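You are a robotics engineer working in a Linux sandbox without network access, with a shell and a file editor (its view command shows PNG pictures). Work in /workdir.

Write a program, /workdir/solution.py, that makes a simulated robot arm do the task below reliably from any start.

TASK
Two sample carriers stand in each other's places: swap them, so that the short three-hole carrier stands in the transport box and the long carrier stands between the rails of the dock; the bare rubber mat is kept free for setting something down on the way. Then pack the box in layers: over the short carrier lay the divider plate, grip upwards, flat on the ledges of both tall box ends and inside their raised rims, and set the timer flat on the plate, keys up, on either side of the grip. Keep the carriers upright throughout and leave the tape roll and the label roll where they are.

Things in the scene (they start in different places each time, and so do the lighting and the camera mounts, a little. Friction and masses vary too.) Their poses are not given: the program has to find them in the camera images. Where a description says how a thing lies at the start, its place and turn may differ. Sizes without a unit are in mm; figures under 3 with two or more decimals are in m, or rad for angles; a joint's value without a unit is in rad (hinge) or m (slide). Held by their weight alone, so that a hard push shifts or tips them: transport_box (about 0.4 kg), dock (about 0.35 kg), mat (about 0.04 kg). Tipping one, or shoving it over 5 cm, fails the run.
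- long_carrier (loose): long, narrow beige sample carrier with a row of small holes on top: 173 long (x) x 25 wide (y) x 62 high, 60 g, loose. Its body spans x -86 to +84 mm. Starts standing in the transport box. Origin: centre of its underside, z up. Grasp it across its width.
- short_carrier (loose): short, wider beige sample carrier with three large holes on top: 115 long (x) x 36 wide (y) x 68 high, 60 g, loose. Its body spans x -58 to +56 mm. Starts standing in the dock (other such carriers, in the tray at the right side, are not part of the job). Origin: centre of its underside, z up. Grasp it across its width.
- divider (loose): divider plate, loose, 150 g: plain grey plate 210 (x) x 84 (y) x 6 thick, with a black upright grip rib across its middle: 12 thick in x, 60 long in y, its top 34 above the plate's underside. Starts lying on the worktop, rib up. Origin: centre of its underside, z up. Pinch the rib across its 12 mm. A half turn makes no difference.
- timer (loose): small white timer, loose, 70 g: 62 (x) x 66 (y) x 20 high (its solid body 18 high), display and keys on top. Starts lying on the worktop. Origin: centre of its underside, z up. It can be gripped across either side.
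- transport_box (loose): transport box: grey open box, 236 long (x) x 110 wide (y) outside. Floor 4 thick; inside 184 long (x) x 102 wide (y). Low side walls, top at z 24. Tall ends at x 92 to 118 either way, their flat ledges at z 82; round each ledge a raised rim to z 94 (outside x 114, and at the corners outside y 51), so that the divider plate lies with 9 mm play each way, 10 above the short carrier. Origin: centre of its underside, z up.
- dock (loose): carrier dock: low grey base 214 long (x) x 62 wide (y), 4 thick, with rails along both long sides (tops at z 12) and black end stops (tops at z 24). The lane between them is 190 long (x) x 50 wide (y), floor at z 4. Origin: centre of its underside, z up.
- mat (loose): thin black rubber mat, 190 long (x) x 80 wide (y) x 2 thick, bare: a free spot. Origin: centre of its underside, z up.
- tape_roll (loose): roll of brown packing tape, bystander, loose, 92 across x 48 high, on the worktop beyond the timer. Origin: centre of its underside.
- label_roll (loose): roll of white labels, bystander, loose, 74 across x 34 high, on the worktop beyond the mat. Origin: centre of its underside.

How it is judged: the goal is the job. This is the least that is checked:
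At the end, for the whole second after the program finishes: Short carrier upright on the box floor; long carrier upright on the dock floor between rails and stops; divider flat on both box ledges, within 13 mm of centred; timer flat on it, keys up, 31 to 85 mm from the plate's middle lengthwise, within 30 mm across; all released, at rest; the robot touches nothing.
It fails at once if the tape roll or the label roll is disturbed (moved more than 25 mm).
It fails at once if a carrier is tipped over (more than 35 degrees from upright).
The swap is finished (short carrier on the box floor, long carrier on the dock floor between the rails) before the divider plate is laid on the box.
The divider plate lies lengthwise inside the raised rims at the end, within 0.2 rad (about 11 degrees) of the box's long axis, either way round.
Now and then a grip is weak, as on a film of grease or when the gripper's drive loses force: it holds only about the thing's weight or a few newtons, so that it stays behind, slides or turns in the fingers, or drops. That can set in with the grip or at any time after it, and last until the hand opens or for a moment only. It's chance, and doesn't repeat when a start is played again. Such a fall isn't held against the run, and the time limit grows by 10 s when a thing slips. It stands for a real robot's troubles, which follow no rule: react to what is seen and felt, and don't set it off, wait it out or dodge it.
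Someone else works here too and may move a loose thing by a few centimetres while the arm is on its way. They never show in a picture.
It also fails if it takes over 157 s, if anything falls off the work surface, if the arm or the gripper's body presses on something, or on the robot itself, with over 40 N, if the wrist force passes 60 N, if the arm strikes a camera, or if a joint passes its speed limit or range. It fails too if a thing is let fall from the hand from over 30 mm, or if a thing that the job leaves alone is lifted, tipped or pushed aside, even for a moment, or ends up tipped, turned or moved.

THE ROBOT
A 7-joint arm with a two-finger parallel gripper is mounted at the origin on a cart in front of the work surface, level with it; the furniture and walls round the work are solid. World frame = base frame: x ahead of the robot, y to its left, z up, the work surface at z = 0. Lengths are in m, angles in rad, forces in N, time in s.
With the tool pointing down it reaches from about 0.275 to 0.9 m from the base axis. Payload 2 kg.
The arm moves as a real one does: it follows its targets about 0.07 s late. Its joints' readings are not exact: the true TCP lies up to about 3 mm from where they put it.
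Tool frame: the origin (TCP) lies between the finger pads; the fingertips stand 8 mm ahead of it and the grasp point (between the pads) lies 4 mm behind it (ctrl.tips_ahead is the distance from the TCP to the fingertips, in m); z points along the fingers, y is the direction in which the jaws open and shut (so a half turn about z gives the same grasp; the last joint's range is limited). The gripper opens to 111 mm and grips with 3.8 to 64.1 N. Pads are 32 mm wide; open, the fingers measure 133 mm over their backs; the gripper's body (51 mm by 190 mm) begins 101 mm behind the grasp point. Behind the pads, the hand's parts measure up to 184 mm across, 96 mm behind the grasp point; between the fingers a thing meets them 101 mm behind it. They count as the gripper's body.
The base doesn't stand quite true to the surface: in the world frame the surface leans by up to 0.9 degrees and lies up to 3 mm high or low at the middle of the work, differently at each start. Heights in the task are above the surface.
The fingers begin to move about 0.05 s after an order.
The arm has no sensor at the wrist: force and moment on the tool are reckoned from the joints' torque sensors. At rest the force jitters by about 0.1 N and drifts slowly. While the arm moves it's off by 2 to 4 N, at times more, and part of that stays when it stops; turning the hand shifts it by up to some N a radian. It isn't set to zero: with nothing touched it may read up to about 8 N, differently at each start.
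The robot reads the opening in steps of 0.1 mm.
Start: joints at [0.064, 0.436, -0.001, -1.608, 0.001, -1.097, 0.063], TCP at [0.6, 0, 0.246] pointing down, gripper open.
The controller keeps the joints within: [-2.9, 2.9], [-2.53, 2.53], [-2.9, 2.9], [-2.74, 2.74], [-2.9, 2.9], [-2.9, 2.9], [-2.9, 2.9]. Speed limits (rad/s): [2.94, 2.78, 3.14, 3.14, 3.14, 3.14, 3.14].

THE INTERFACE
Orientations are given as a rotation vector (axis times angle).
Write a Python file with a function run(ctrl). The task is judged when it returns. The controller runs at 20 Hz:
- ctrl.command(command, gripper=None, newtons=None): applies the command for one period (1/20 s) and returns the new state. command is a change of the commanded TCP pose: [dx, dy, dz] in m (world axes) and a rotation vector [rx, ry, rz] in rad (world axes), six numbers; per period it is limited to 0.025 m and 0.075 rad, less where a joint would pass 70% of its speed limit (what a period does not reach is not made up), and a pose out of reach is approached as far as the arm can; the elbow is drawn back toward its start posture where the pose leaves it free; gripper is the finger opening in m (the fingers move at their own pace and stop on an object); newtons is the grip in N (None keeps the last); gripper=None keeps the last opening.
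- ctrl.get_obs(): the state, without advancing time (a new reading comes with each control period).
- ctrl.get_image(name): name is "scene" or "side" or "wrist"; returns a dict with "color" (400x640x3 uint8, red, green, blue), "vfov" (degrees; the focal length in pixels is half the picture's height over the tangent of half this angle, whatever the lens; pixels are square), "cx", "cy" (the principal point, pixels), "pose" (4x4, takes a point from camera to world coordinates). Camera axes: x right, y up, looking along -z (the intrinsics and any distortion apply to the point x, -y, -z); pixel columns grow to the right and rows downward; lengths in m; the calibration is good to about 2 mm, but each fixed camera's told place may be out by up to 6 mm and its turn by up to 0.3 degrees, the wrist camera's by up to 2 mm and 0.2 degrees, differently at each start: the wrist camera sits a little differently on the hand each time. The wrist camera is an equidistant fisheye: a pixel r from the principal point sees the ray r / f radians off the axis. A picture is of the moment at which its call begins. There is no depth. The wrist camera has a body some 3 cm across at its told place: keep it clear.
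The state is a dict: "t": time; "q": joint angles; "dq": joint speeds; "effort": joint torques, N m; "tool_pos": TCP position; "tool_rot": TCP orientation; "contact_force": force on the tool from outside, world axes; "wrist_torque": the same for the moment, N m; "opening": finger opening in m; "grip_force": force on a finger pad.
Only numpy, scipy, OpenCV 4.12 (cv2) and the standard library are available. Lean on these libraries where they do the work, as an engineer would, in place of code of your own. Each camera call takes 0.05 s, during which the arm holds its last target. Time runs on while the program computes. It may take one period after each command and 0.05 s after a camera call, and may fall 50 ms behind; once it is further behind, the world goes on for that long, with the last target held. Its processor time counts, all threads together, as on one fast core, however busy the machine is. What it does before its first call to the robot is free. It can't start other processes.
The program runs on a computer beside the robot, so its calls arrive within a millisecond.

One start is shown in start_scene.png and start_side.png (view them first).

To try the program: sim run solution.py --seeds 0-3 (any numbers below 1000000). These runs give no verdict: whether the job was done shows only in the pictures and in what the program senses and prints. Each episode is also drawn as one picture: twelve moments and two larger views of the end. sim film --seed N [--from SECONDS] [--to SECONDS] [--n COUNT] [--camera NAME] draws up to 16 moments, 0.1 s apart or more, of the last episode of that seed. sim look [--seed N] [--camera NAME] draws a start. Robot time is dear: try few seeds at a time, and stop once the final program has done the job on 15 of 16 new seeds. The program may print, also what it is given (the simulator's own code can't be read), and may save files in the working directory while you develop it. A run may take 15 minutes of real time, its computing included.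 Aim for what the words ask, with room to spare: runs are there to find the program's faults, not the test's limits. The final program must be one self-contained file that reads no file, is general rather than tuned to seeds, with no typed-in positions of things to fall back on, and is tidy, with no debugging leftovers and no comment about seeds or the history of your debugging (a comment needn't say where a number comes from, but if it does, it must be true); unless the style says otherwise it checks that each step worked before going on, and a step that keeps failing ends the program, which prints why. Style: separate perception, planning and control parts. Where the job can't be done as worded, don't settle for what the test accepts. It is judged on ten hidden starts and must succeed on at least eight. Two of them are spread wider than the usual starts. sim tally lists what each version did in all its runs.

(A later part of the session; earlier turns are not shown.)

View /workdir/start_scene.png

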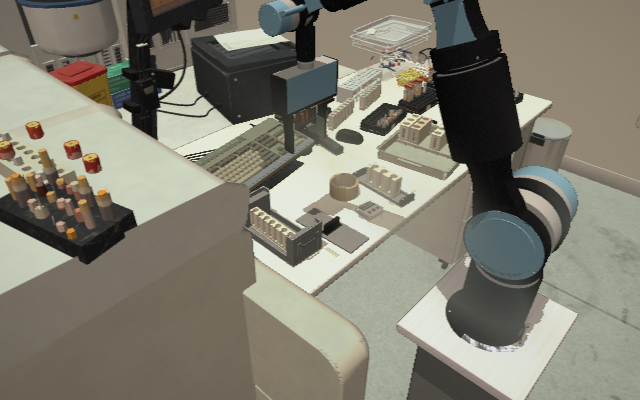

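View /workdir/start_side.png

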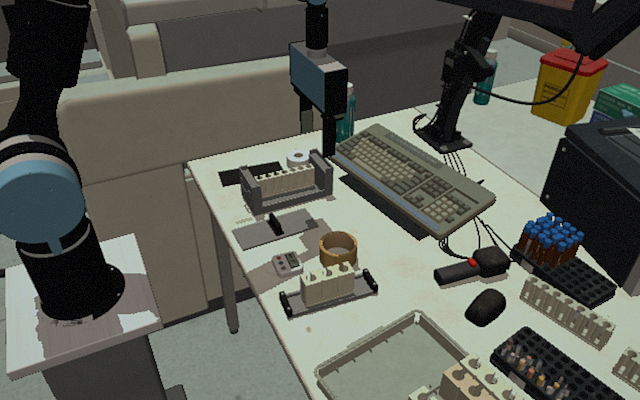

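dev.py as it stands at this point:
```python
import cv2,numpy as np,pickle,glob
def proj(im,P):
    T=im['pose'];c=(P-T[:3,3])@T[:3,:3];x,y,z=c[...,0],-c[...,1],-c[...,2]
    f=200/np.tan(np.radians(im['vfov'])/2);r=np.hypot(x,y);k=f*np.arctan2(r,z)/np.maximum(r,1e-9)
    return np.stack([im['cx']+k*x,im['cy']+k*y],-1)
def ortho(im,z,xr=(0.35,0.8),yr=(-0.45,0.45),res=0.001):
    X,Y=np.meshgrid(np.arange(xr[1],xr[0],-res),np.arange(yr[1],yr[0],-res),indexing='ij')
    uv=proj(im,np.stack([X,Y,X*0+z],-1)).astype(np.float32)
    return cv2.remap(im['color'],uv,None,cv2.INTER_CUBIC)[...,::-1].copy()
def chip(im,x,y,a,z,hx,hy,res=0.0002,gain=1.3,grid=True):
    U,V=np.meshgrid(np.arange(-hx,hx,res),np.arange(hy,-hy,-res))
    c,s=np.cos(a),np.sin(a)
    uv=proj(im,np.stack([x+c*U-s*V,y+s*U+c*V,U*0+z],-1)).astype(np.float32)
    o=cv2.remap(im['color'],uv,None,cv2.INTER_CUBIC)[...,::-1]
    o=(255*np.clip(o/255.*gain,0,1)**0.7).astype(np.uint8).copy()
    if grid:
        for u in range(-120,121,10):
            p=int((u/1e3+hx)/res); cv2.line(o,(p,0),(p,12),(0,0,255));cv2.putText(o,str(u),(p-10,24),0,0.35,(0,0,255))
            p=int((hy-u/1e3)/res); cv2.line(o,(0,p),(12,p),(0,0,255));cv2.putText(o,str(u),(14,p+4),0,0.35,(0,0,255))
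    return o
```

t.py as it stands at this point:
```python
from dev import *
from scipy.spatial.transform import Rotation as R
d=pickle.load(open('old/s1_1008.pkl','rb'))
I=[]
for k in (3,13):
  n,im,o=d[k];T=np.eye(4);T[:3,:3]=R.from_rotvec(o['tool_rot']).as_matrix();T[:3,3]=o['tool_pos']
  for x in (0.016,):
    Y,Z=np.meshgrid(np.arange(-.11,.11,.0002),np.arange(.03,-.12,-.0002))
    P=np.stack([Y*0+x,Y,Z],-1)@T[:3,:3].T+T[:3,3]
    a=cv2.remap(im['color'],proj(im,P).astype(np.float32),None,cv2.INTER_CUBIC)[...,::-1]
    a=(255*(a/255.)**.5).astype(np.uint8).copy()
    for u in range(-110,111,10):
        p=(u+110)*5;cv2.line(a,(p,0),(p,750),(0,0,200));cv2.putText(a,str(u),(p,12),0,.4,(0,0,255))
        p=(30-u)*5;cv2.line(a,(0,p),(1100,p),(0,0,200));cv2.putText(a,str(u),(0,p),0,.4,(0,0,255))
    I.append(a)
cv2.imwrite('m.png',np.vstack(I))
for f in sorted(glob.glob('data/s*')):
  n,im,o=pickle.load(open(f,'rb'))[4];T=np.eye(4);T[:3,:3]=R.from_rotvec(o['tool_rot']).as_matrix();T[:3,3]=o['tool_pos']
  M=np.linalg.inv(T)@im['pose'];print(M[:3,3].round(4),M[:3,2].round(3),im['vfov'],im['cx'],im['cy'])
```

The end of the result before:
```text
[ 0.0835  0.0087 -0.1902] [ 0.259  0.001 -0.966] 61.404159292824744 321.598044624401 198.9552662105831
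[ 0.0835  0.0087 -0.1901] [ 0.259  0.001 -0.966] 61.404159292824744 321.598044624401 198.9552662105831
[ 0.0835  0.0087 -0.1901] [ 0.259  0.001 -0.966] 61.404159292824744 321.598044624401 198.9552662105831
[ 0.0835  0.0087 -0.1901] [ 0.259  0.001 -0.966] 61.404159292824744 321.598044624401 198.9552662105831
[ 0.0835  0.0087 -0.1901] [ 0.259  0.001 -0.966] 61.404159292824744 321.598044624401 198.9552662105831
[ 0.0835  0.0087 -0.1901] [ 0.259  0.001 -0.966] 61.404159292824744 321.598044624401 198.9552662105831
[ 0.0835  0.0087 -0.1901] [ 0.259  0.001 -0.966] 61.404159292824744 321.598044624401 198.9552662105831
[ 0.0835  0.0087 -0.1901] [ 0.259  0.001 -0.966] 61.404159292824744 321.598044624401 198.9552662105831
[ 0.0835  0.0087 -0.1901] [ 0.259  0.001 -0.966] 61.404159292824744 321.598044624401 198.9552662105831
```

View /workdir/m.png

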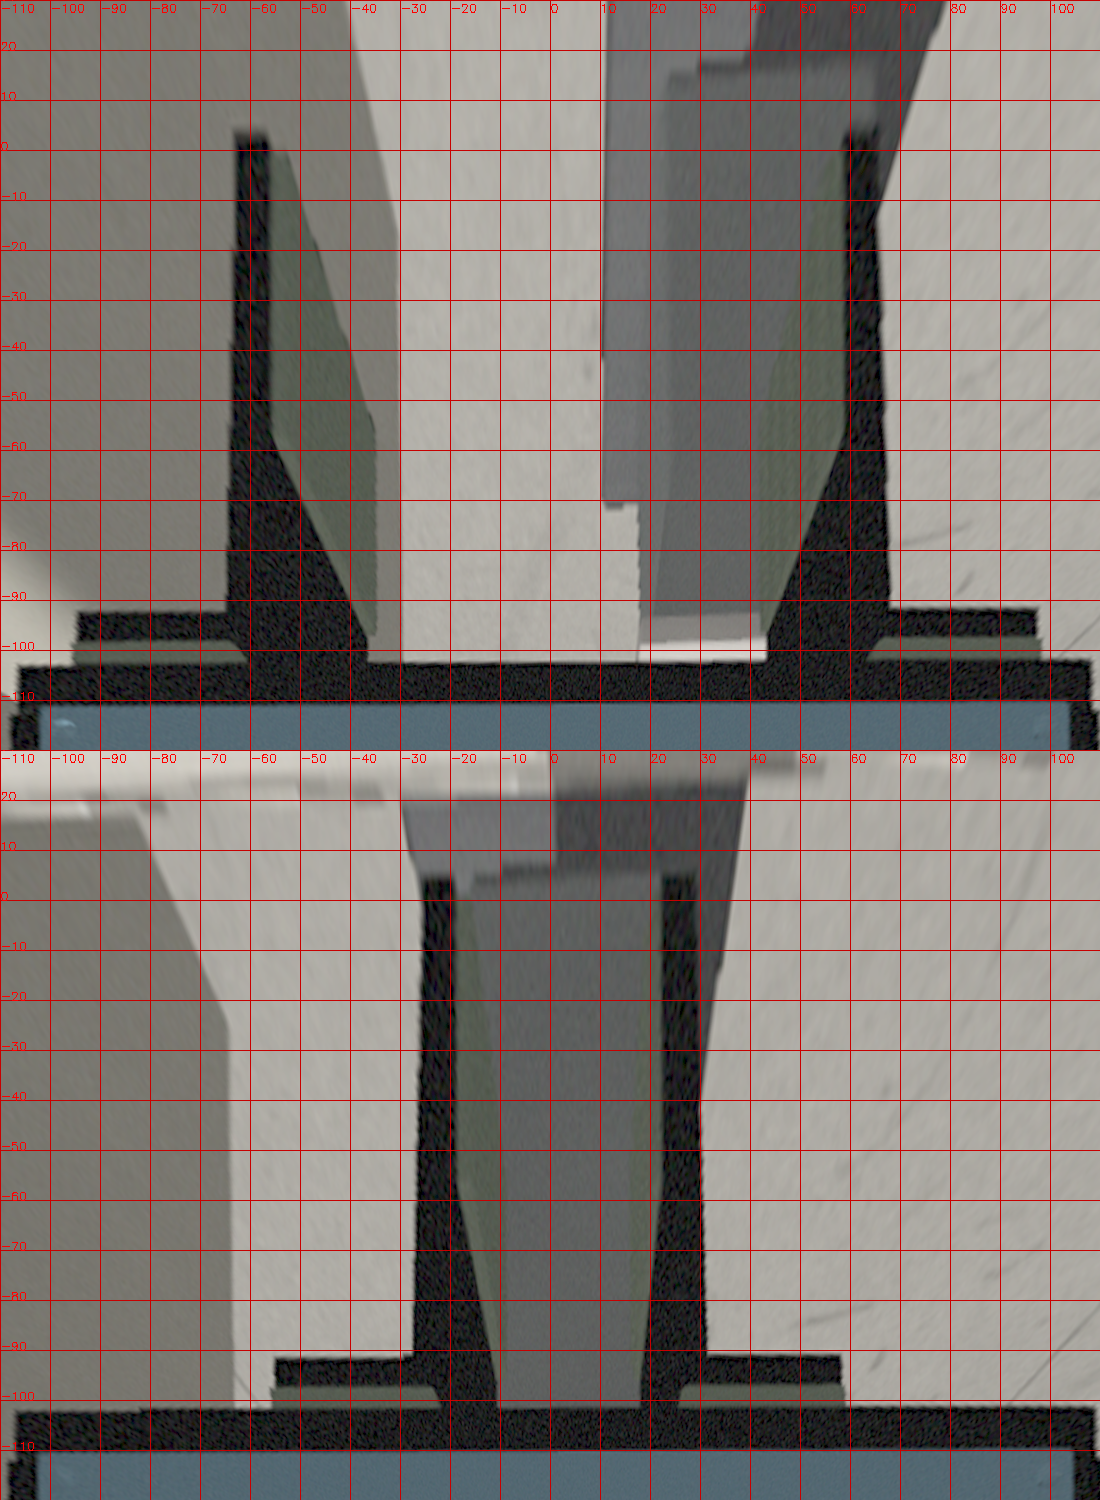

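```bash
cd /workdir; cat > part1.py <<'E'
"""Swap two sample carriers, then pack the transport box with the divider and the timer.

Parts: geometry and shapes, perception (edge models matched to wrist pictures),
planning (what to move next, hand poses, clearances), control (arm motion) and the job.
Poses are 4x4 matrices; lengths are in m unless a name or a docstring says mm.
"""
import itertools
from dataclasses import dataclass

import cv2
import numpy as np
from scipy import ndimage
from scipy.spatial.transform import Rotation

cv2.setNumThreads(1)
MM = 1e-3


class Failure(Exception):
    """The job cannot go on."""


class Setback(Exception):
    """A step did not work; it may be tried again."""


# =============================================================================
# Geometry and shapes
# =============================================================================

def pose(position=(0, 0, 0), rotvec=(0, 0, 0)):
    T = np.eye(4)
    T[:3, :3] = Rotation.from_rotvec(np.array(rotvec, float)).as_matrix()
    T[:3, 3] = position
    return T


def turn(yaw):
    return pose(rotvec=(0, 0, yaw))


def shifted(T, dx=0.0, dy=0.0, dz=0.0):
    """T moved along the world axes."""
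    return pose((dx, dy, dz)) @ T


def apply(T, points):
    return points @ T[:3, :3].T + T[:3, 3]


def relative(frame, T):
    return np.linalg.solve(frame, T)


def rotvec_of(T):
    return Rotation.from_matrix(T[:3, :3]).as_rotvec()


def yaw_of(T):
    return np.arctan2(T[1, 0], T[0, 0])


def tilt_of(T):
    return np.arccos(np.clip(abs(T[2, 2]), 0, 1))


def wrap(angle, period=2 * np.pi):
    return (angle + period / 2) % period - period / 2


def block(x0, x1, y0, y1, z0, z1):
    """Low and high corner of a block given in mm."""
    return np.sort(np.array([[x0, y0, z0], [x1, y1, z1]], float), axis=0) * MM


def block_points(blocks, step):
    """Points along the twelve edges of each block."""
    points = []
    for low, high in blocks:
        axes = [np.linspace(a, b, int((b - a) / step) + 2) for a, b in zip(low, high)]
        grid = np.stack(np.meshgrid(*axes), -1).reshape(-1, 3)
        points.append(grid[((grid == low) | (grid == high)).sum(1) >= 2])
    return np.vstack(points)


# An edge sample is a row: point (3), tangent (3), polarity. The polarity is +1 where the
# picture is darker to the left of the tangent (seen from above), -1 where brighter, 0 if either.
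DARK, BRIGHT, EITHER = 1, -1, 0


def line(start, end, inside=EITHER, step=5.0):
    """Edge samples along a line given in mm."""
    start, end = np.array(start, float), np.array(end, float)
    length = np.linalg.norm(end - start)
    n = max(1, round(length / step))
    points = start + np.outer((np.arange(n) + 0.5) / n, end - start)
    return np.column_stack([points * MM, np.tile((end - start) / length, (n, 1)), np.full(n, inside)])


def rectangle(x0, x1, y0, y1, z, inside=EITHER, step=5.0, end_step=None, corner=0):
    end_step = end_step or step
    return np.vstack([line((x0 + corner, y0, z), (x1 - corner, y0, z), inside, step),
                      line((x1, y0 + corner, z), (x1, y1 - corner, z), inside, end_step),
                      line((x1 - corner, y1, z), (x0 + corner, y1, z), inside, step),
                      line((x0, y1 - corner, z), (x0, y0 + corner, z), inside, end_step)])


def circle(x, y, z, radius, inside, count):
    a = (np.arange(count) + 0.5) * 2 * np.pi / count
    c, s, zero = np.cos(a), np.sin(a), np.zeros(count)
    return np.column_stack([(x + radius * c) * MM, (y + radius * s) * MM, zero + z * MM,
                            -s, c, zero, zero + inside])


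def both_ways(*edges):
    """The edge samples together with their copies half a turn away."""
    edges = np.vstack(edges)
    return np.vstack([edges, edges * [-1, -1, 1, -1, -1, 1, 1]])


class Shape:
    """What a thing looks like (edges) and the room it takes (blocks).

    `landmarks` are the level edges that the search uses, `details` the further ones that only
    the fit uses; `period` is the turn after which the thing looks the same (0 if it is round).
    """

    def __init__(self, blocks, landmarks, details=(), period=np.pi):
        self.blocks = np.array(blocks)
        self.landmarks = np.vstack(landmarks)
        self.edges = np.vstack([self.landmarks, *details])
        self.period = period
        self.outline = block_points(self.blocks, 0.015)
        self.half = np.abs(self.outline[:, :2]).max(0)
        self.height = self.outline[:, 2].max()


def carrier_shape(length, width, height, holes, hole_radius):
    x, y, pitch = length / 2, width / 2, length / holes
    centres = (np.arange(holes) - (holes - 1) / 2) * pitch
    return Shape([block(-x, x, -y, y, 0, height)],
                 [rectangle(-x, x, -y, y, height, BRIGHT, step=7, end_step=3),
                  *[circle(c, 0, height, hole_radius, DARK, round(hole_radius * 1.3)) for c in centres]],
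                 [rectangle(-x, x, -y, y, 0, step=12, end_step=6)])


def box_shape():
    blocks = [block(-118, 118, -55, 55, 0, 4)]
    for s in (-1, 1):
        blocks += [block(-118, 118, 51 * s, 55 * s, 0, 24), block(92 * s, 118 * s, -55, 55, 0, 82),
                   block(114 * s, 118 * s, -55, 55, 82, 94),
                   block(95 * s, 118 * s, 51, 55, 82, 94), block(95 * s, 118 * s, -55, -51, 82, 94)]
    landmarks = both_ways(line((-92, -55, 24), (92, -55, 24), step=8),
                          line((118, -55, 94), (118, 55, 94)),
                          line((95, -55, 94), (118, -55, 94), step=4),
                          line((118, 55, 94), (95, 55, 94), step=4),
                          line((92, -51, 82), (92, 51, 82), DARK))
    details = both_ways(line((-118, -55, 0), (118, -55, 0), DARK, 8),
                        line((118, -55, 0), (118, 55, 0), DARK, 8),
                        line((-92, -51, 24), (92, -51, 24), DARK, 10),
                        line((114, -51, 94), (114, 51, 94), DARK, 7),
                        *[line((x, y, 26), (x, y, 80), step=7) for x in (92, 118) for y in (-55, 55)])
    return Shape(blocks, [landmarks], [details])


def dock_shape():
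    blocks = [block(-107, 107, -31, 31, 0, 4)]
    for s in (-1, 1):
        blocks += [block(-107, 107, 25 * s, 31 * s, 0, 12), block(95 * s, 107 * s, -31, 31, 0, 24)]
    landmarks = both_ways(rectangle(95, 107, -31, 31, 24, DARK, step=4),
                          line((-95, -31, 12), (95, -31, 12), step=8))
    details = both_ways(circle(101, 23, 24, 3, BRIGHT, 6), circle(101, -23, 24, 3, BRIGHT, 6),
                        line((-95, -25, 12), (95, -25, 12), DARK, 12),
                        line((-107, -31, 0), (107, -31, 0), DARK, 12))
    return Shape(blocks, [landmarks], [details])


def roll_shape(radius, bore, height):
    r, s = radius * 0.92, radius * 0.5
    blocks = [block(-radius, radius, -s, s, 0, height), block(-s, s, -radius, radius, 0, height),
              block(-r * 0.85, r * 0.85, -r * 0.85, r * 0.85, 0, height)]
    return Shape(blocks, [circle(0, 0, height, radius, EITHER, 40), circle(0, 0, height, bore, EITHER, 24)],
                 period=0)


SHAPES = {
    "box": box_shape(),
    "dock": dock_shape(),
    "mat": Shape([block(-95, 95, -40, 40, 0, 2)], [rectangle(-95, 95, -40, 40, 2, DARK, 7, 4)]),
    "divider": Shape([block(-105, 105, -42, 42, 0, 6), block(-6, 6, -30, 30, 6, 34)],
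                     [rectangle(-105, 105, -42, 42, 6, EITHER, 7, 5), rectangle(-6, 6, -30, 30, 34, DARK, 4)],
                     [rectangle(-6, 6, -30, 30, 6, DARK, 4)]),
    "timer": Shape([block(-31, 31, -33, 33, 0, 18)],
                   [rectangle(1, 23, -25, 25, 18.5, DARK, 4),
                    *[circle(-16.7, y, 19.5, 5.5, DARK, 10) for y in (-18.2, 0, 18.2)]],
                   [rectangle(-31, 31, -33, 33, 16, step=8, corner=9)], period=2 * np.pi),
    "long carrier": carrier_shape(171, 25, 62, 7, 8.0),
    "short carrier": carrier_shape(114, 36, 68, 3, 10.3),
    "tape roll": roll_shape(46, 38, 48),
    "label roll": roll_shape(37, 13, 34),
}
FLOOR = 4 * MM      # of the box and of the dock
LEDGE = 82 * MM


def hand_blocks(opening):
    """Fingers, their slides and the gripper's body, in the tool frame."""
    gap = opening / MM / 2
    blocks = [block(-26, 26, y, y + 38, -190, -105) for y in np.arange(-95, 95, 38)]
    for s in (-1, 1):
        blocks += [block(-16, 16, gap * s, (gap + 11) * s, -100, 8),
                   block(-20, 20, gap * s, (gap + 37) * s, -105, -96)]
    return blocks


# =============================================================================
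# Perception
# =============================================================================

WORK_AREA = ((0.38, 0.75), (-0.38, 0.38))    # x and y range that is searched for things
CELL = 2.5 * MM                              # of the search grid
STANDING = (0.05, 0.05, 0.002, 1e-4, 1e-4, 0.5)   # leeway (x, y, z, roll, pitch, yaw) in a fit
ANY_HEIGHT = (0.05, 0.05, 0.02, 1e-4, 1e-4, 0.5)


class View:
    """One wrist picture, with a mask of the pixels that the hand leaves free."""

    def __init__(self, image, tool, opening):
        self.camera, self.tool = np.array(image["pose"]), tool
        self.centre = np.array([image["cx"], image["cy"]])
        colour = image["color"]
        self.focal = colour.shape[0] / 2 / np.tan(np.radians(image["vfov"]) / 2)
        # In log brightness an edge is as strong in the shade as in the light.
        grey = cv2.cvtColor(colour.astype(np.float32), cv2.COLOR_RGB2GRAY)
        self.shade = cv2.GaussianBlur(np.log(grey + 15), (0, 0), 0.7)
        self.free = np.zeros(grey.shape, np.uint8)
        self.free[4:-4, 4:-4] = 1
        self.hide(hand_blocks(opening), tool)

    def project(self, points):
        local = (points - self.camera[:3, 3]) @ self.camera[:3, :3] * [1, -1, -1]
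        radius = np.hypot(local[..., 0], local[..., 1]) + 1e-9
        scale = self.focal * np.arctan2(radius, local[..., 2]) / radius
        return self.centre + local[..., :2] * scale[..., None]

    def hide(self, blocks, T):
        for one in blocks:
            hull = cv2.convexHull(self.project(apply(T, block_points([one], 0.03))).round().astype(np.int32))
            cv2.fillConvexPoly(self.free, hull, 0)
            cv2.polylines(self.free, [hull], True, 0, 9)

    @staticmethod
    def sample(layer, pixels, interpolation=cv2.INTER_LINEAR):
        return cv2.remap(layer, pixels.astype(np.float32), None, interpolation)

    def sees(self, points, occluders):
        """Which points are in the picture and not behind one of the (blocks, pose) occluders."""
        seen = self.sample(self.free, self.project(points)[None], cv2.INTER_NEAREST)[0] > 0
        for blocks, T in occluders:
            inverse = np.linalg.inv(T)
            start = apply(inverse, points)
            ray = apply(inverse, self.camera[:3, 3]) - start + 1e-12
            inner = blocks + np.array([[0.4 * MM], [-0.4 * MM]])
            crossings = (inner[:, :, None] - start) / ray
            enter, leave = crossings.min(1).max(-1), crossings.max(1).min(-1)
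            seen &= ~((enter < leave) & (leave > 0)).any(0)
        return seen

    def edge_offsets(self, pixels, normals, polarity, reach):
        """Brightness steps along each normal: their offsets in pixels and strengths (0 to 1)."""
        steps = np.arange(-reach - 2, reach + 3.0)
        profile = pixels[:, None] + steps[:, None] * normals[:, None]
        along = normals[:, None, ::-1] * [1, -1]
        left, middle, right = (self.sample(self.shade, profile + k * along) for k in (-1, 0, 1))
        shade = (left + middle + right) / 3
        slope = (shade[:, 2:] - shade[:, :-2]) / 2
        slope = np.where(polarity[:, None] == 0, np.abs(slope), slope * polarity[:, None])
        before, here, after = slope[:, :-2], slope[:, 1:-1], slope[:, 2:]
        aligned = here > 1.5 * np.abs(right - left)[:, 2:-2] / 2
        peak = (here > before) & (here >= after) & aligned
        offset = steps[2:-2] + np.clip((before - after) / (2 * (before - 2 * here + after) - 1e-9), -0.5, 0.5)
        return offset, peak * here ** 2 / (here ** 2 + 0.025 ** 2)


@dataclass
class Match:
    T: np.ndarray
    score: float    # share of the edges that should be in sight and were found


def fit(shape, T, views, occluders=(), leeway=STANDING, radii=(4.0, 2.5, 1.5, 1.0, 0.8)):
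    """Pull the shape's edges onto the pictures' edges; `radii` are the capture ranges in pixels."""
    stiffness = 1 / np.square(leeway)
    moved, found, expected = np.zeros(6), 0.0, 0
    for round_, radius in enumerate(radii):
        points = apply(T, shape.edges[:, :3])
        if round_ in (0, 2):
            in_sight = [view.sees(points, [(shape.blocks, T), *occluders]) for view in views]
        normal_matrix, gradient = np.diag(stiffness), -stiffness * moved
        found, expected = 0.0, 0
        for view, seen in zip(views, in_sight):
            if seen.sum() < 5:
                continue
            edges = shape.edges[seen]
            probes = view.project(points[seen] + np.vstack([np.zeros(3), T[:3, :3].T])[:, None] * MM)
            pixels, per_metre = probes[0], (probes[1:] - probes[0]) / MM
            tangents = np.einsum("na,anp->np", edges[:, 3:6], per_metre)
            normals = tangents[:, ::-1] * [-1, 1] / (np.linalg.norm(tangents, axis=1)[:, None] + 1e-9)
            offsets, strengths = view.edge_offsets(pixels, normals, edges[:, 6], int(2 * radius) + 1)
            weights = strengths * np.exp(-0.5 * (offsets / radius) ** 2)
            total = weights.sum(1)
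            residual = (weights * offsets).sum(1) / (total + 1e-9)
            push = np.einsum("np,anp->na", normals, per_metre)
            jacobian = np.hstack([push, np.cross(edges[:, :3], push)])
            weighted = jacobian.T * (total / (total + 0.3) / (2 * radius) ** 2)
            normal_matrix += weighted @ jacobian
            gradient += weighted @ residual
            found += (strengths * np.exp(-0.5 * (offsets / 1.2) ** 2)).max(1).sum()
            expected += len(edges)
        step = np.linalg.solve(normal_matrix, gradient)
        moved += step
        T = T @ pose(step[:3], step[3:])
    return Match(T, found / (expected + 0.15 * len(shape.edges)))


def edge_field(views, xs, ys, table, height):
    """Edge directions on a level plane, averaged over the views: signed (2) and unsigned (2)."""
    X, Y = np.meshgrid(xs, ys, indexing="ij")
    points = np.dstack([X, Y, table.height(X, Y) + height])
    field, total = np.zeros((4, *X.shape), np.float32), np.full(X.shape, 0.1, np.float32)
    for view in views:
        pixels = view.project(points)
        shade = cv2.GaussianBlur(view.sample(cv2.blur(view.shade, (2, 2)), pixels + 0.5), (0, 0), 0.6)
        gx, gy = cv2.Sobel(shade, -1, 0, 1, scale=1 / 8), cv2.Sobel(shade, -1, 1, 0, scale=1 / 8)
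        square = gx ** 2 + gy ** 2 + 0.04 ** 2
        rays = points - view.camera[:3, 3]
        weight = view.sample(view.free, pixels, cv2.INTER_NEAREST) * (rays[..., 2] ** 2 / (rays ** 2).sum(-1)) ** 4
        field += weight * [gx / np.sqrt(square), gy / np.sqrt(square), (gx ** 2 - gy ** 2) / square, 2 * gx * gy / square]
        total += weight
    return field / total


def search(shape, views, table, level, area, yaws, count):
    """The `count` most promising poses of a shape standing `level` above the table."""
    marks, directions = shape.landmarks, 24
    margin = int(np.hypot(*marks[:, :2].T).max() / CELL) + 2
    xs, ys = (np.arange(low - margin * CELL, high + margin * CELL, CELL) for low, high in area)
    nx, ny = len(xs) - 2 * margin, len(ys) - 2 * margin
    fields = {z: edge_field(views, xs, ys, table, level + z) for z in set(marks[:, 2])}
    responses = {}

    def response(z, direction, signed):
        if (z, direction, signed) not in responses:
            a, field = direction * 2 * np.pi / directions, fields[z]
            if signed:
                along = np.cos(a) * field[0] + np.sin(a) * field[1]
                value = np.maximum(along, -0.3) * np.abs(along)
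            else:
                value = np.cos(2 * a) * field[2] + np.sin(2 * a) * field[3]
            responses[z, direction, signed] = np.maximum(value, -0.2).astype(np.float32)
        return responses[z, direction, signed]

    to_brighter = np.arctan2(marks[:, 4], marks[:, 3]) - np.where(marks[:, 6] < 0, -1, 1) * np.pi / 2
    scores = np.zeros((len(yaws), nx, ny), np.float32)
    for score, yaw in zip(scores, yaws):
        cells = np.round(apply(turn(yaw), marks[:, :3])[:, :2] / CELL).astype(int) + margin
        bins = np.round((to_brighter + yaw) * directions / (2 * np.pi)).astype(int) % directions
        for (i, j), direction, z, signed in zip(cells.tolist(), bins.tolist(), marks[:, 2], marks[:, 6] != 0):
            score += response(z, direction if signed else direction % (directions // 2), signed)[i:i + nx, j:j + ny]
    best, best_yaw = scores.max(0), scores.argmax(0)
    peaks = np.argwhere(best == ndimage.maximum_filter(best, 5))
    peaks = peaks[np.argsort(-best[tuple(peaks.T)])[:count]]
    return [table.standing(xs[i + margin], ys[j + margin], yaws[best_yaw[i, j]], level) for i, j in peaks]


def yaw_range(shape, middle=0.0, spread=np.pi):
    if not shape.period:
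        return [0.0]
    spread = min(spread, shape.period / 2)
    return middle + np.arange(-spread, spread, 1.6 * CELL / np.hypot(*shape.half))


class Table:
    """The work surface, as a plane in the robot's frame."""
    MIDDLE = np.mean(WORK_AREA, axis=1)

    def __init__(self, points=np.zeros((0, 3))):
        """Fit the plane to points on it, drawn toward level where they leave it open."""
        rows = np.column_stack([np.ones(len(points)), points[:, :2] - self.MIDDLE]) / (1.5 * MM)
        rows = np.vstack([rows, np.diag([1 / 0.004, 1 / 0.01, 1 / 0.01])])
        self.offset, self.slope_x, self.slope_y = np.linalg.lstsq(
            rows, np.r_[points[:, 2] / (1.5 * MM), 0, 0, 0], rcond=None)[0]

    def height(self, x, y):
        return self.offset + self.slope_x * (x - self.MIDDLE[0]) + self.slope_y * (y - self.MIDDLE[1])

    def level(self, T):
        return T[2, 3] - self.height(*T[:2, 3])

    def standing(self, x, y, yaw, level):
        return pose((x, y, self.height(x, y) + level), (self.slope_y, -self.slope_x, 0)) @ turn(yaw)

E
cat > tp.py <<'E'
import sys,time,glob,pickle
exec(open('part1.py').read())
def mkview(e):
    n,im,o=e;v=View(im,pose(o['tool_pos'],o['tool_rot']),o['opening']);v.rgb=im['color'];return v
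def draw(v,P):
    a=cv2.resize(v.rgb[...,::-1],None,fx=2,fy=2,interpolation=cv2.INTER_CUBIC)
    for n,T in P.items():
        p=apply(T,SHAPES[n].edges[:,:3]);s=v.sees(p,[(SHAPES[k].blocks,P[k]) for k in P])
        for u in v.project(p[s]): cv2.circle(a,tuple((u*2+.5).round().astype(int)),1,(0,0,255) if 'carr' in n else (0,255,0),-1)
    return a
if __name__=='__main__':
  I=[]
  for f in sorted(glob.glob('data/s*')):
    d=pickle.load(open(f,'rb'));V=[mkview(e) for e in d[3:8]];tab=Table();P={}
    print(f)
    for n,s in SHAPES.items():
        t=time.process_time();lev=FLOOR if 'carr' in n else 0
        C=search(s,V,tab,lev,WORK_AREA,yaw_range(s),5);t1=time.process_time()
        M=[fit(s,c,V,[(SHAPES[k].blocks,P[k]) for k in P],ANY_HEIGHT) for c in C]
        m=max(M,key=lambda m:m.score);P[n]=m.T
        print('  %-14s'%n,m.T[:3,3].round(4),round(yaw_of(m.T),3),[(round(float(k.score),2),int(1e3*np.linalg.norm(k.T[:2,3]-m.T[:2,3]))) for k in M],'%.2f %.2f'%(t1-t,time.process_time()-t1))
    I.append(draw(V[2],P)[:520])
  cv2.imwrite('m.png',cv2.resize(np.vstack([np.hstack(I[i:i+2]) for i in (0,2,4,6)]),None,fx=.78,fy=.78,interpolation=cv2.INTER_AREA))
E
OMP_NUM_THREADS=1 python3 tp.py
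```

View /workdir/m.png

```text
data/s0_1187.pkl
  box            [ 5.378e-01 -1.590e-01 -5.000e-04] -0.129 [(0.62, 0), (0.35, 27), (0.36, 26), (0.24, 33), (0.17, 52)] 0.56 0.10
  dock           [0.5642 0.3045 0.0076] 0.081 [(0.51, 0), (0.34, 440), (0.26, 490), (0.26, 315), (0.24, 298)] 0.27 0.09
  mat            [ 0.5171 -0.1408 -0.0014] -0.128 [(0.82, 143), (0.51, 143), (0.38, 297), (0.34, 283), (0.84, 0)] 0.21 0.07
  divider        [0.5455 0.1487 0.0043] 0.628 [(0.58, 0), (0.31, 148), (0.29, 145), (0.33, 293), (0.35, 165)] 0.34 0.10
  timer          [ 0.537  -0.2975 -0.0029] -0.017 [(0.69, 0), (0.42, 16), (0.63, 619), (0.35, 16), (0.35, 23)] 0.19 0.08
  long carrier   [ 0.5382 -0.1529  0.0042] -0.14 [(0.61, 0), (0.49, 48), (0.54, 24), (0.54, 24), (0.4, 72)] 0.20 0.08
  short carrier  [0.5883 0.3082 0.0137] 0.097 [(0.51, 0), (0.26, 25), (0.21, 54), (0.28, 54), (0.15, 464)] 0.11 0.06
  tape roll      [ 0.6615 -0.3019 -0.0039] 0.0 [(0.8, 0), (0.28, 266), (0.19, 265), (0.2, 166), (0.19, 156)] 0.04 0.05
  label roll     [ 0.6777 -0.0355  0.0022] 0.0 [(0.72, 0), (0.0, 269), (0.31, 263), (0.58, 257), (0.32, 134)] 0.04 0.04
data/s1_1211.pkl
  box            [ 5.379e-01  2.053e-01 -5.000e-04] 0.04 [(0.56, 0), (0.37, 26), (0.34, 26), (0.21, 27), (0.2, 43)] 0.41 0.11
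  dock           [ 0.606  -0.0719 -0.0035] -0.091 [(0.52, 0), (0.19, 310), (0.37, 262), (0.16, 305), (0.17, 315)] 0.42 0.13
  mat            [ 0.5641 -0.2913 -0.0072] 0.406 [(0.86, 0), (0.52, 13), (0.41, 145), (0.35, 166), (0.42, 47)] 0.26 0.09
  divider        [ 0.5016 -0.1685 -0.0063] -0.251 [(0.59, 0), (0.37, 140), (0.27, 388), (0.34, 138), (0.27, 361)] 0.31 0.07
  timer          [ 0.507   0.0603 -0.002 ] 0.045 [(0.73, 0), (0.43, 16), (0.41, 16), (0.36, 23), (0.34, 221)] 0.16 0.05
  long carrier   [0.536  0.1972 0.0047] 0.049 [(0.63, 0), (0.54, 24), (0.56, 24), (0.49, 48), (0.48, 48)] 0.20 0.08
  short carrier  [ 0.6027 -0.0703  0.0014] -0.074 [(0.53, 0), (0.27, 276), (0.13, 293), (0.17, 306), (0.26, 29)] 0.12 0.06
  tape roll      [ 0.6283  0.0535 -0.0015] 0.0 [(0.81, 0), (0.26, 292), (0.18, 164), (0.23, 173), (0.21, 156)] 0.04 0.05
  label roll     [ 0.6942 -0.2302 -0.0039] -0.0 [(0.77, 0), (0.0, 289), (0.0, 291), (0.23, 463), (0.25, 497)] 0.04 0.04
data/s2_1213.pkl
  box            [ 0.5065 -0.31   -0.0071] -0.055 [(0.56, 0), (0.33, 26), (0.33, 26), (0.27, 42), (0.23, 31)] 0.41 0.10
  dock           [0.4874 0.1376 0.0008] -0.125 [(0.56, 0), (0.37, 474), (0.4, 421), (0.19, 475), (0.23, 473)] 0.28 0.07
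  mat            [ 0.5022  0.0389 -0.0021] 0.115 [(0.88, 0), (0.54, 18), (0.42, 228), (0.41, 228), (0.87, 333)] 0.16 0.05
  divider        [ 0.5947 -0.178  -0.0059] -0.202 [(0.67, 0), (0.39, 235), (0.37, 240), (0.38, 152), (0.25, 248)] 0.28 0.07
  timer          [0.6301 0.2999 0.0043] -2.582 [(0.81, 0), (0.49, 15), (0.34, 14), (0.25, 278), (0.31, 486)] 0.19 0.07
  long carrier   [ 0.5078 -0.3233 -0.0033] -0.066 [(0.64, 0), (0.54, 24), (0.57, 24), (0.48, 48), (0.46, 48)] 0.25 0.10
  short carrier  [0.4731 0.1407 0.0055] -0.159 [(0.57, 0), (0.17, 496), (0.25, 27), (0.31, 38), (0.35, 37)] 0.15 0.09
  tape roll      [0.5177 0.2459 0.0007] 0.0 [(0.71, 0), (0.23, 544), (0.16, 234), (0.23, 552), (0.19, 551)] 0.05 0.07
  label roll     [ 0.6456  0.0495 -0.0012] 0.0 [(0.0, 228), (0.0, 240), (0.51, 0), (0.0, 232), (0.29, 387)] 0.04 0.04
data/s3_1215.pkl
  box            [0.5614 0.1927 0.0023] -0.112 [(0.56, 0), (0.39, 27), (0.27, 37), (0.35, 27), (0.27, 46)] 0.41 0.11
  dock           [ 0.5625  0.2174 -0.0018] -0.109 [(0.54, 427), (0.56, 0), (0.28, 49), (0.26, 116), (0.25, 99)] 0.31 0.07
  mat            [0.5603 0.3271 0.0023] -0.145 [(0.83, 0), (0.53, 27), (0.35, 365), (0.35, 346), (0.52, 77)] 0.16 0.05
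  divider        [ 0.5161 -0.0259  0.0015] 0.827 [(0.59, 0), (0.35, 358), (0.36, 358), (0.3, 204), (0.35, 367)] 0.27 0.07
  timer          [ 0.4333 -0.2888  0.0016] -0.389 [(0.67, 0), (0.38, 16), (0.24, 261), (0.22, 260), (0.28, 283)] 0.15 0.05
  long carrier   [0.5585 0.1932 0.0065] -0.112 [(0.58, 0), (0.52, 24), (0.53, 24), (0.47, 48), (0.46, 48)] 0.19 0.07
  short carrier  [ 0.615  -0.2112  0.0041] -0.076 [(0.53, 0), (0.28, 416), (0.27, 410), (0.39, 407), (0.29, 38)] 0.11 0.07
  tape roll      [ 0.5533 -0.3232 -0.001 ] 0.0 [(0.72, 0), (0.2, 644), (0.22, 532), (0.1, 649), (0.22, 531)] 0.04 0.05
  label roll     [0.7081 0.3043 0.0044] -0.0 [(0.0, 650), (0.55, 0), (0.33, 228), (0.29, 21), (0.31, 521)] 0.04 0.05
data/s4_1210.pkl
  box            [0.5054 0.1678 0.0019] -0.108 [(0.64, 0), (0.33, 26), (0.38, 26), (0.25, 106), (0.2, 51)] 0.40 0.11
  dock           [ 0.5     0.1448 -0.0099] -0.103 [(0.52, 313), (0.39, 48), (0.35, 19), (0.56, 0), (0.3, 40)] 0.34 0.09
  mat            [0.5549 0.3003 0.0027] -0.347 [(0.88, 0), (0.48, 22), (0.46, 582), (0.42, 582), (0.39, 531)] 0.21 0.07
  divider        [ 0.485  -0.2796 -0.0057] -0.14 [(0.57, 0), (0.39, 584), (0.34, 588), (0.13, 454), (0.16, 453)] 0.34 0.10
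  timer          [ 0.5242 -0.0459 -0.0017] 0.006 [(0.8, 0), (0.44, 16), (0.46, 16), (0.38, 23), (0.35, 228)] 0.21 0.08
  long carrier   [0.5079 0.1787 0.0062] -0.076 [(0.66, 0), (0.61, 24), (0.59, 24), (0.53, 48), (0.57, 48)] 0.23 0.10
  short carrier  [ 0.5293 -0.1651  0.0011] -0.155 [(0.61, 0), (0.28, 29), (0.35, 37), (0.4, 347), (0.34, 363)] 0.14 0.09
  tape roll      [ 0.6442 -0.034  -0.0023] 0.0 [(0.84, 0), (0.28, 283), (0.23, 222), (0.25, 216), (0.21, 208)] 0.06 0.07
  label roll     [0.6921 0.2468 0.004 ] -0.0 [(0.73, 0), (0.0, 283), (0.36, 23), (0.22, 139), (0.25, 183)] 0.05 0.07
data/s5_1242.pkl
  box            [ 5.500e-01 -2.877e-01  5.000e-04] -0.02 [(0.6, 0), (0.4, 27), (0.39, 26), (0.17, 49), (0.15, 58)] 0.53 0.13
  dock           [0.5127 0.101  0.0031] -0.03 [(0.47, 0), (0.15, 414), (0.32, 363), (0.28, 380), (0.13, 419)] 0.36 0.09
  mat            [ 0.5311 -0.1422  0.0019] 0.027 [(0.84, 0), (0.54, 22), (0.36, 413), (0.38, 422), (0.4, 72)] 0.21 0.08
  divider        [0.5405 0.277  0.0066] 0.419 [(0.58, 0), (0.36, 419), (0.3, 420), (0.23, 426), (0.15, 576)] 0.36 0.11
  timer          [ 0.5149 -0.0089  0.0045] -0.008 [(0.71, 0), (0.41, 16), (0.35, 14), (0.37, 288), (0.37, 276)] 0.22 0.08
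  long carrier   [ 0.5474 -0.2667  0.0057] 0.102 [(0.63, 0), (0.54, 24), (0.56, 24), (0.48, 48), (0.39, 72)] 0.22 0.07
  short carrier  [0.4929 0.1039 0.0099] -0.045 [(0.52, 0), (0.24, 369), (0.23, 368), (0.26, 430), (0.24, 370)] 0.12 0.06
  tape roll      [ 0.6382 -0.0146  0.0018] 0.0 [(0.74, 0), (0.18, 127), (0.18, 128), (0.29, 310), (0.19, 315)] 0.04 0.05
  label roll     [ 0.6775 -0.1377  0.0008] 0.0 [(0.0, 129), (0.52, 0), (0.0, 133), (0.19, 22), (0.32, 213)] 0.04 0.04
data/s6_1245.pkl
  box            [5.454e-01 4.000e-04 2.000e-04] -0.065 [(0.54, 0), (0.35, 26), (0.34, 27), (0.13, 44), (0.22, 46)] 0.42 0.10
  dock           [0.5361 0.255  0.0041] 0.112 [(0.47, 0), (0.27, 229), (0.27, 280), (0.22, 278), (0.23, 235)] 0.28 0.07
  mat            [ 0.5499 -0.2154 -0.0034] 0.216 [(0.81, 0), (0.42, 77), (0.41, 97), (0.53, 22), (0.39, 103)] 0.17 0.06
  divider        [ 0.5486 -0.3169 -0.0057] 0.305 [(0.6, 0), (0.32, 102), (0.29, 97), (0.22, 332), (0.26, 581)] 0.29 0.07
  timer          [0.4165 0.1378 0.0029] 0.147 [(0.67, 0), (0.34, 14), (0.26, 483), (0.21, 246), (0.42, 17)] 0.16 0.05
  long carrier   [ 0.5389 -0.0062  0.0053] -0.297 [(0.58, 0), (0.51, 24), (0.54, 24), (0.49, 48), (0.47, 48)] 0.19 0.08
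  short carrier  [0.5334 0.2558 0.0099] 0.115 [(0.47, 0), (0.25, 30), (0.26, 263), (0.25, 279), (0.24, 270)] 0.12 0.07
  tape roll      [0.539  0.1469 0.0026] -0.0 [(0.7, 0), (0.24, 128), (0.18, 462), (0.15, 467), (0.23, 125)] 0.04 0.05
  label roll     [ 0.696  -0.1929 -0.0019] 0.0 [(0.0, 372), (0.0, 378), (0.57, 0), (0.28, 438), (0.28, 432)] 0.04 0.04
data/s7_1248.pkl
  box            [ 0.5411 -0.3007 -0.0008] 0.1 [(0.58, 0), (0.35, 26), (0.37, 27), (0.26, 49), (0.2, 49)] 0.44 0.10
  dock           [ 0.5524  0.0016 -0.0013] -0.027 [(0.54, 0), (0.4, 329), (0.44, 278), (0.22, 285), (0.25, 337)] 0.34 0.11
  mat            [ 0.4872 -0.1925 -0.0009] 0.289 [(0.89, 0), (0.53, 17), (0.4, 461), (0.4, 458), (0.39, 66)] 0.22 0.06
  divider        [0.4808 0.2697 0.0016] 0.167 [(0.63, 0), (0.34, 466), (0.38, 461), (0.28, 566), (0.22, 586)] 0.28 0.07
  timer          [6.776e-01 1.283e-01 2.000e-04] -3.014 [(0.82, 0), (0.47, 16), (0.39, 15), (0.36, 448), (0.34, 245)] 0.17 0.06
  long carrier   [ 0.5399 -0.3199  0.0039] 0.092 [(0.64, 0), (0.56, 24), (0.58, 24), (0.49, 48), (0.49, 48)] 0.22 0.08
  short carrier  [0.5463 0.0022 0.0045] -0.016 [(0.53, 0), (0.23, 32), (0.24, 327), (0.29, 37), (0.24, 327)] 0.12 0.07
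  tape roll      [ 0.5573  0.1238 -0.0006] 0.0 [(0.76, 0), (0.2, 284), (0.29, 420), (0.23, 420), (0.14, 184)] 0.05 0.06
  label roll     [ 0.6271 -0.1525 -0.0016] 0.0 [(0.0, 282), (0.54, 0), (0.21, 181), (0.22, 244), (0.31, 162)] 0.04 0.05
data/s8_1266.pkl
  box            [ 0.5807 -0.0156  0.    ] 0.099 [(0.58, 0), (0.39, 26), (0.32, 27), (0.2, 64), (0.1, 380)] 0.58 0.15
  dock           [0.5132 0.1356 0.0007] 0.137 [(0.52, 0), (0.35, 192), (0.32, 143), (0.26, 183), (0.27, 164)] 0.41 0.10
  mat            [5.093e-01 2.642e-01 2.000e-04] 0.095 [(0.84, 0), (0.53, 19), (0.37, 482), (0.36, 487), (0.49, 77)] 0.24 0.08
  divider        [ 4.880e-01 -2.224e-01 -4.000e-04] 0.217 [(0.58, 0), (0.39, 490), (0.35, 487), (0.08, 218), (0.25, 484)] 0.42 0.11
  timer          [ 0.6621 -0.2786 -0.0012] 1.45 [(0.79, 0), (0.51, 15), (0.4, 15), (0.48, 23), (0.28, 177)] 0.25 0.11
  long carrier   [0.5808 0.0041 0.0041] 0.131 [(0.66, 0), (0.58, 24), (0.58, 24), (0.53, 48), (0.51, 48)] 0.31 0.14
  short carrier  [0.5235 0.1372 0.0049] 0.103 [(0.56, 0), (0.31, 37), (0.25, 143), (0.22, 135), (0.25, 136)] 0.18 0.12
  tape roll      [ 0.6726 -0.1571 -0.0019] 0.0 [(0.79, 0), (0.17, 421), (0.16, 424), (0.18, 416), (0.19, 200)] 0.06 0.10
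  label roll     [ 0.6626 -0.1545  0.0143] 0.0 [(0.0, 13), (0.53, 419), (0.29, 9), (0.56, 0), (0.22, 12)] 0.06 0.08
```

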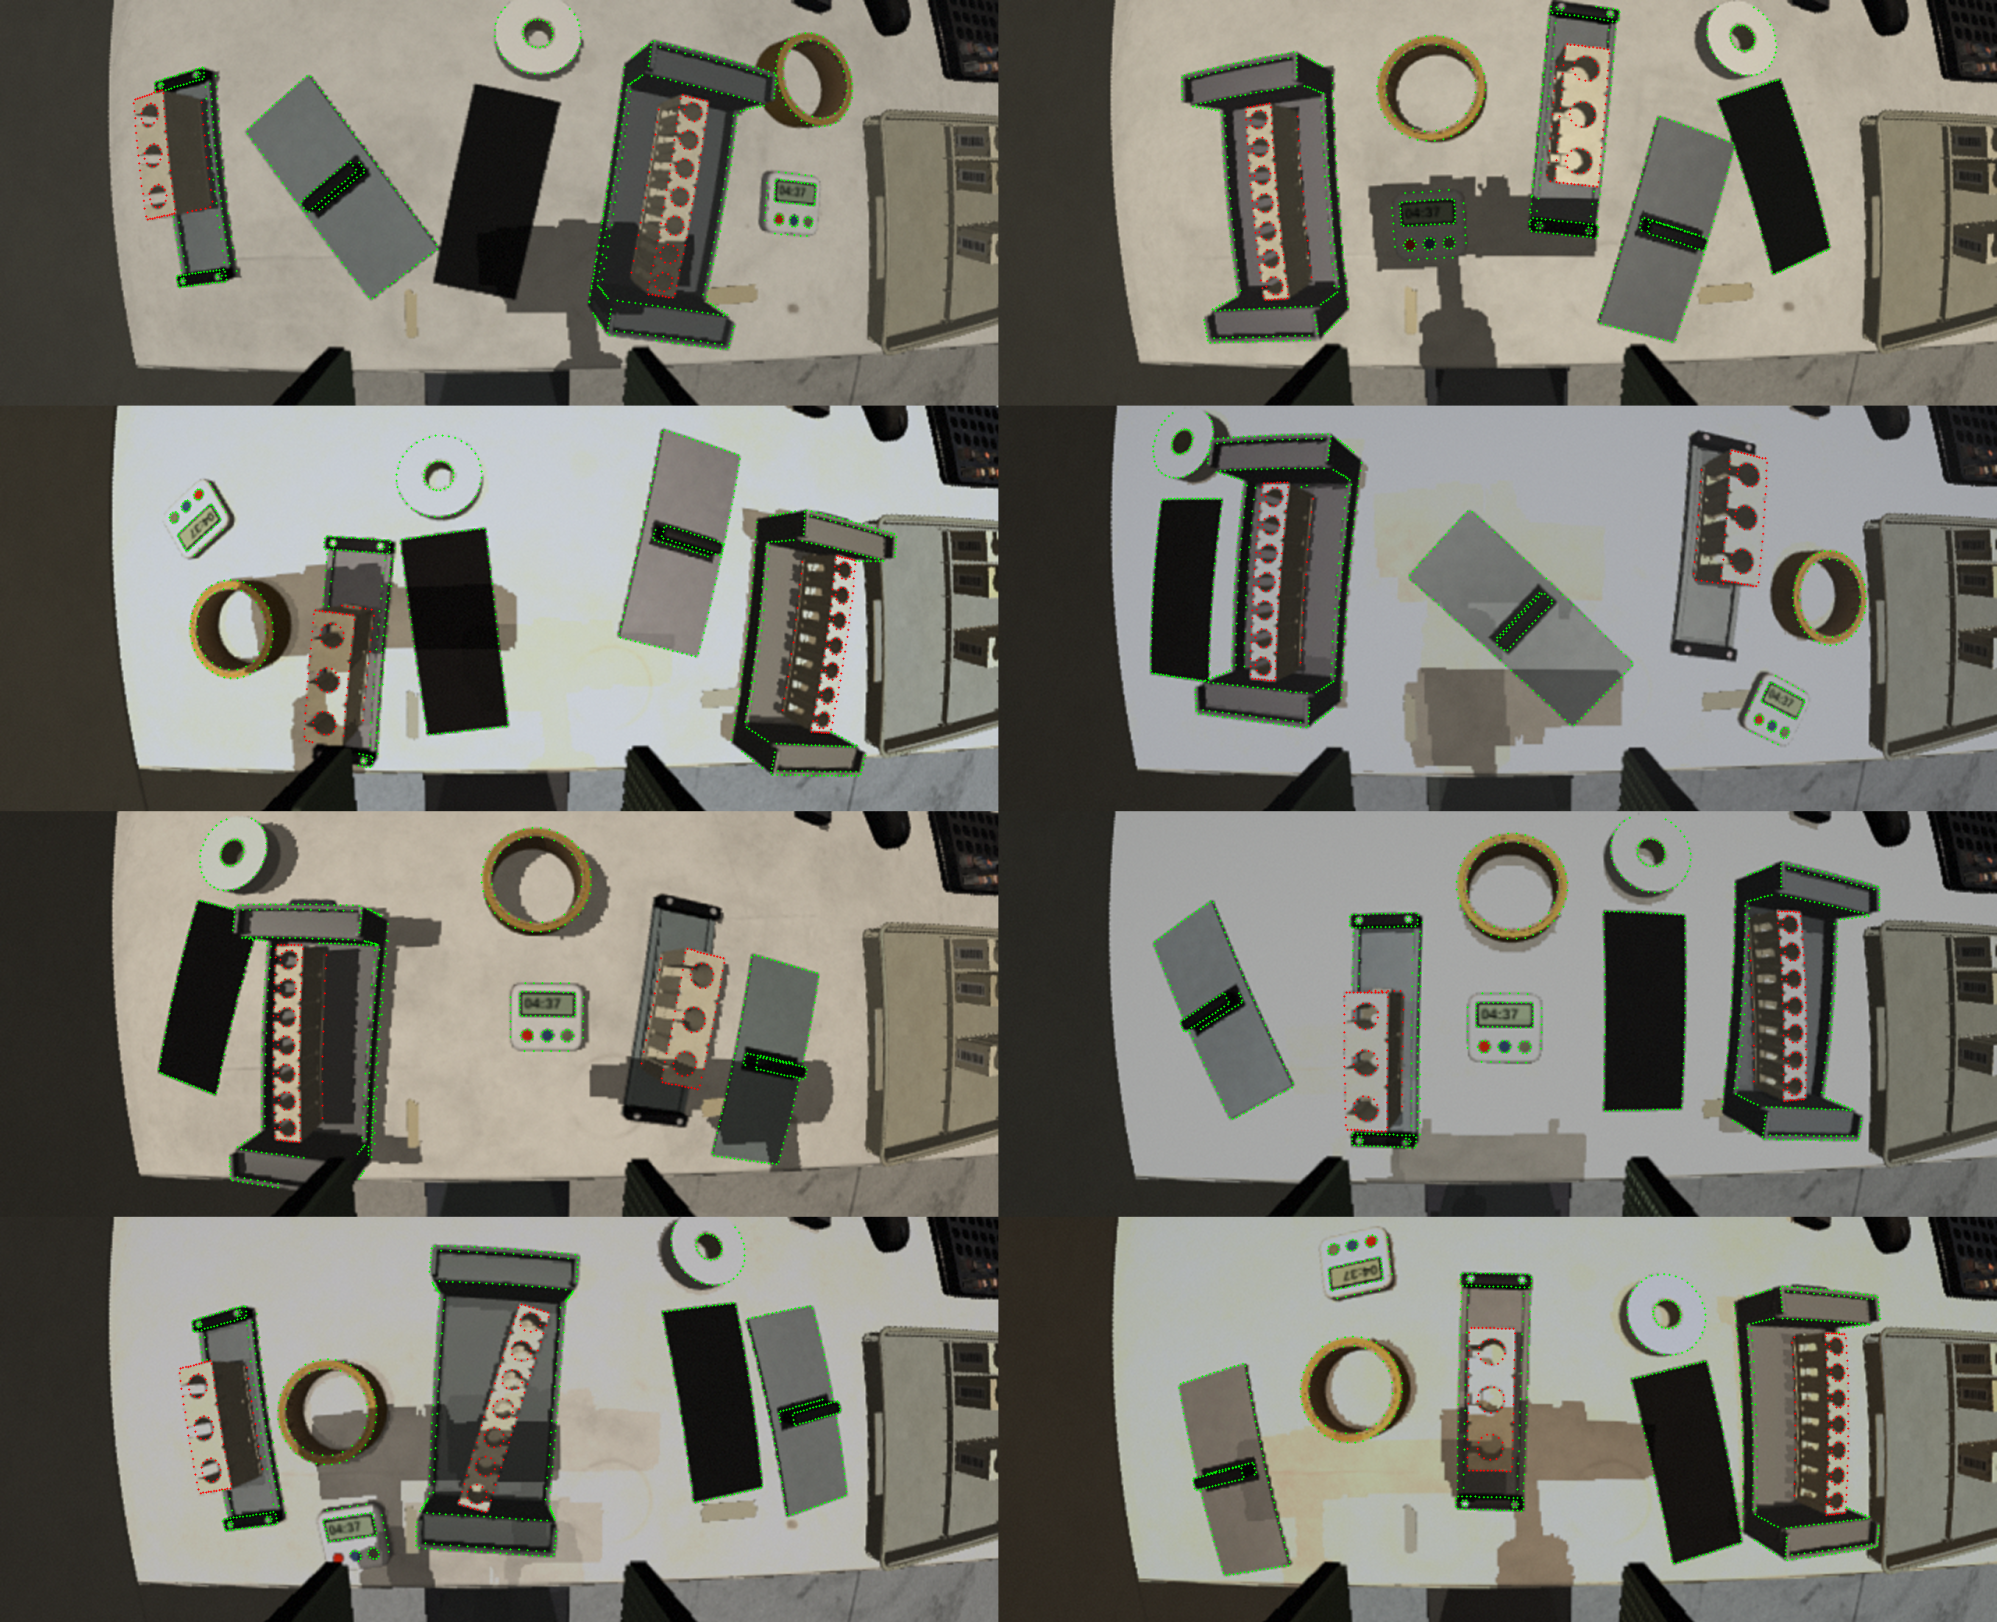

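```bash
cd /workdir; cat > t.py <<'E'
from dev import *
d=pickle.load(open(glob.glob('data/s0*')[0],'rb'))
I=[np.hstack([chip(d[k][1],0.5455,0.1487,0.628,z+.0043,0.04,0.045,gain=4) for k in (16,19,17,15)]) for z in (0.006,0.034)]
cv2.imwrite('m.png',np.vstack(I))
E
python3 t.py
```

View /workdir/m.png

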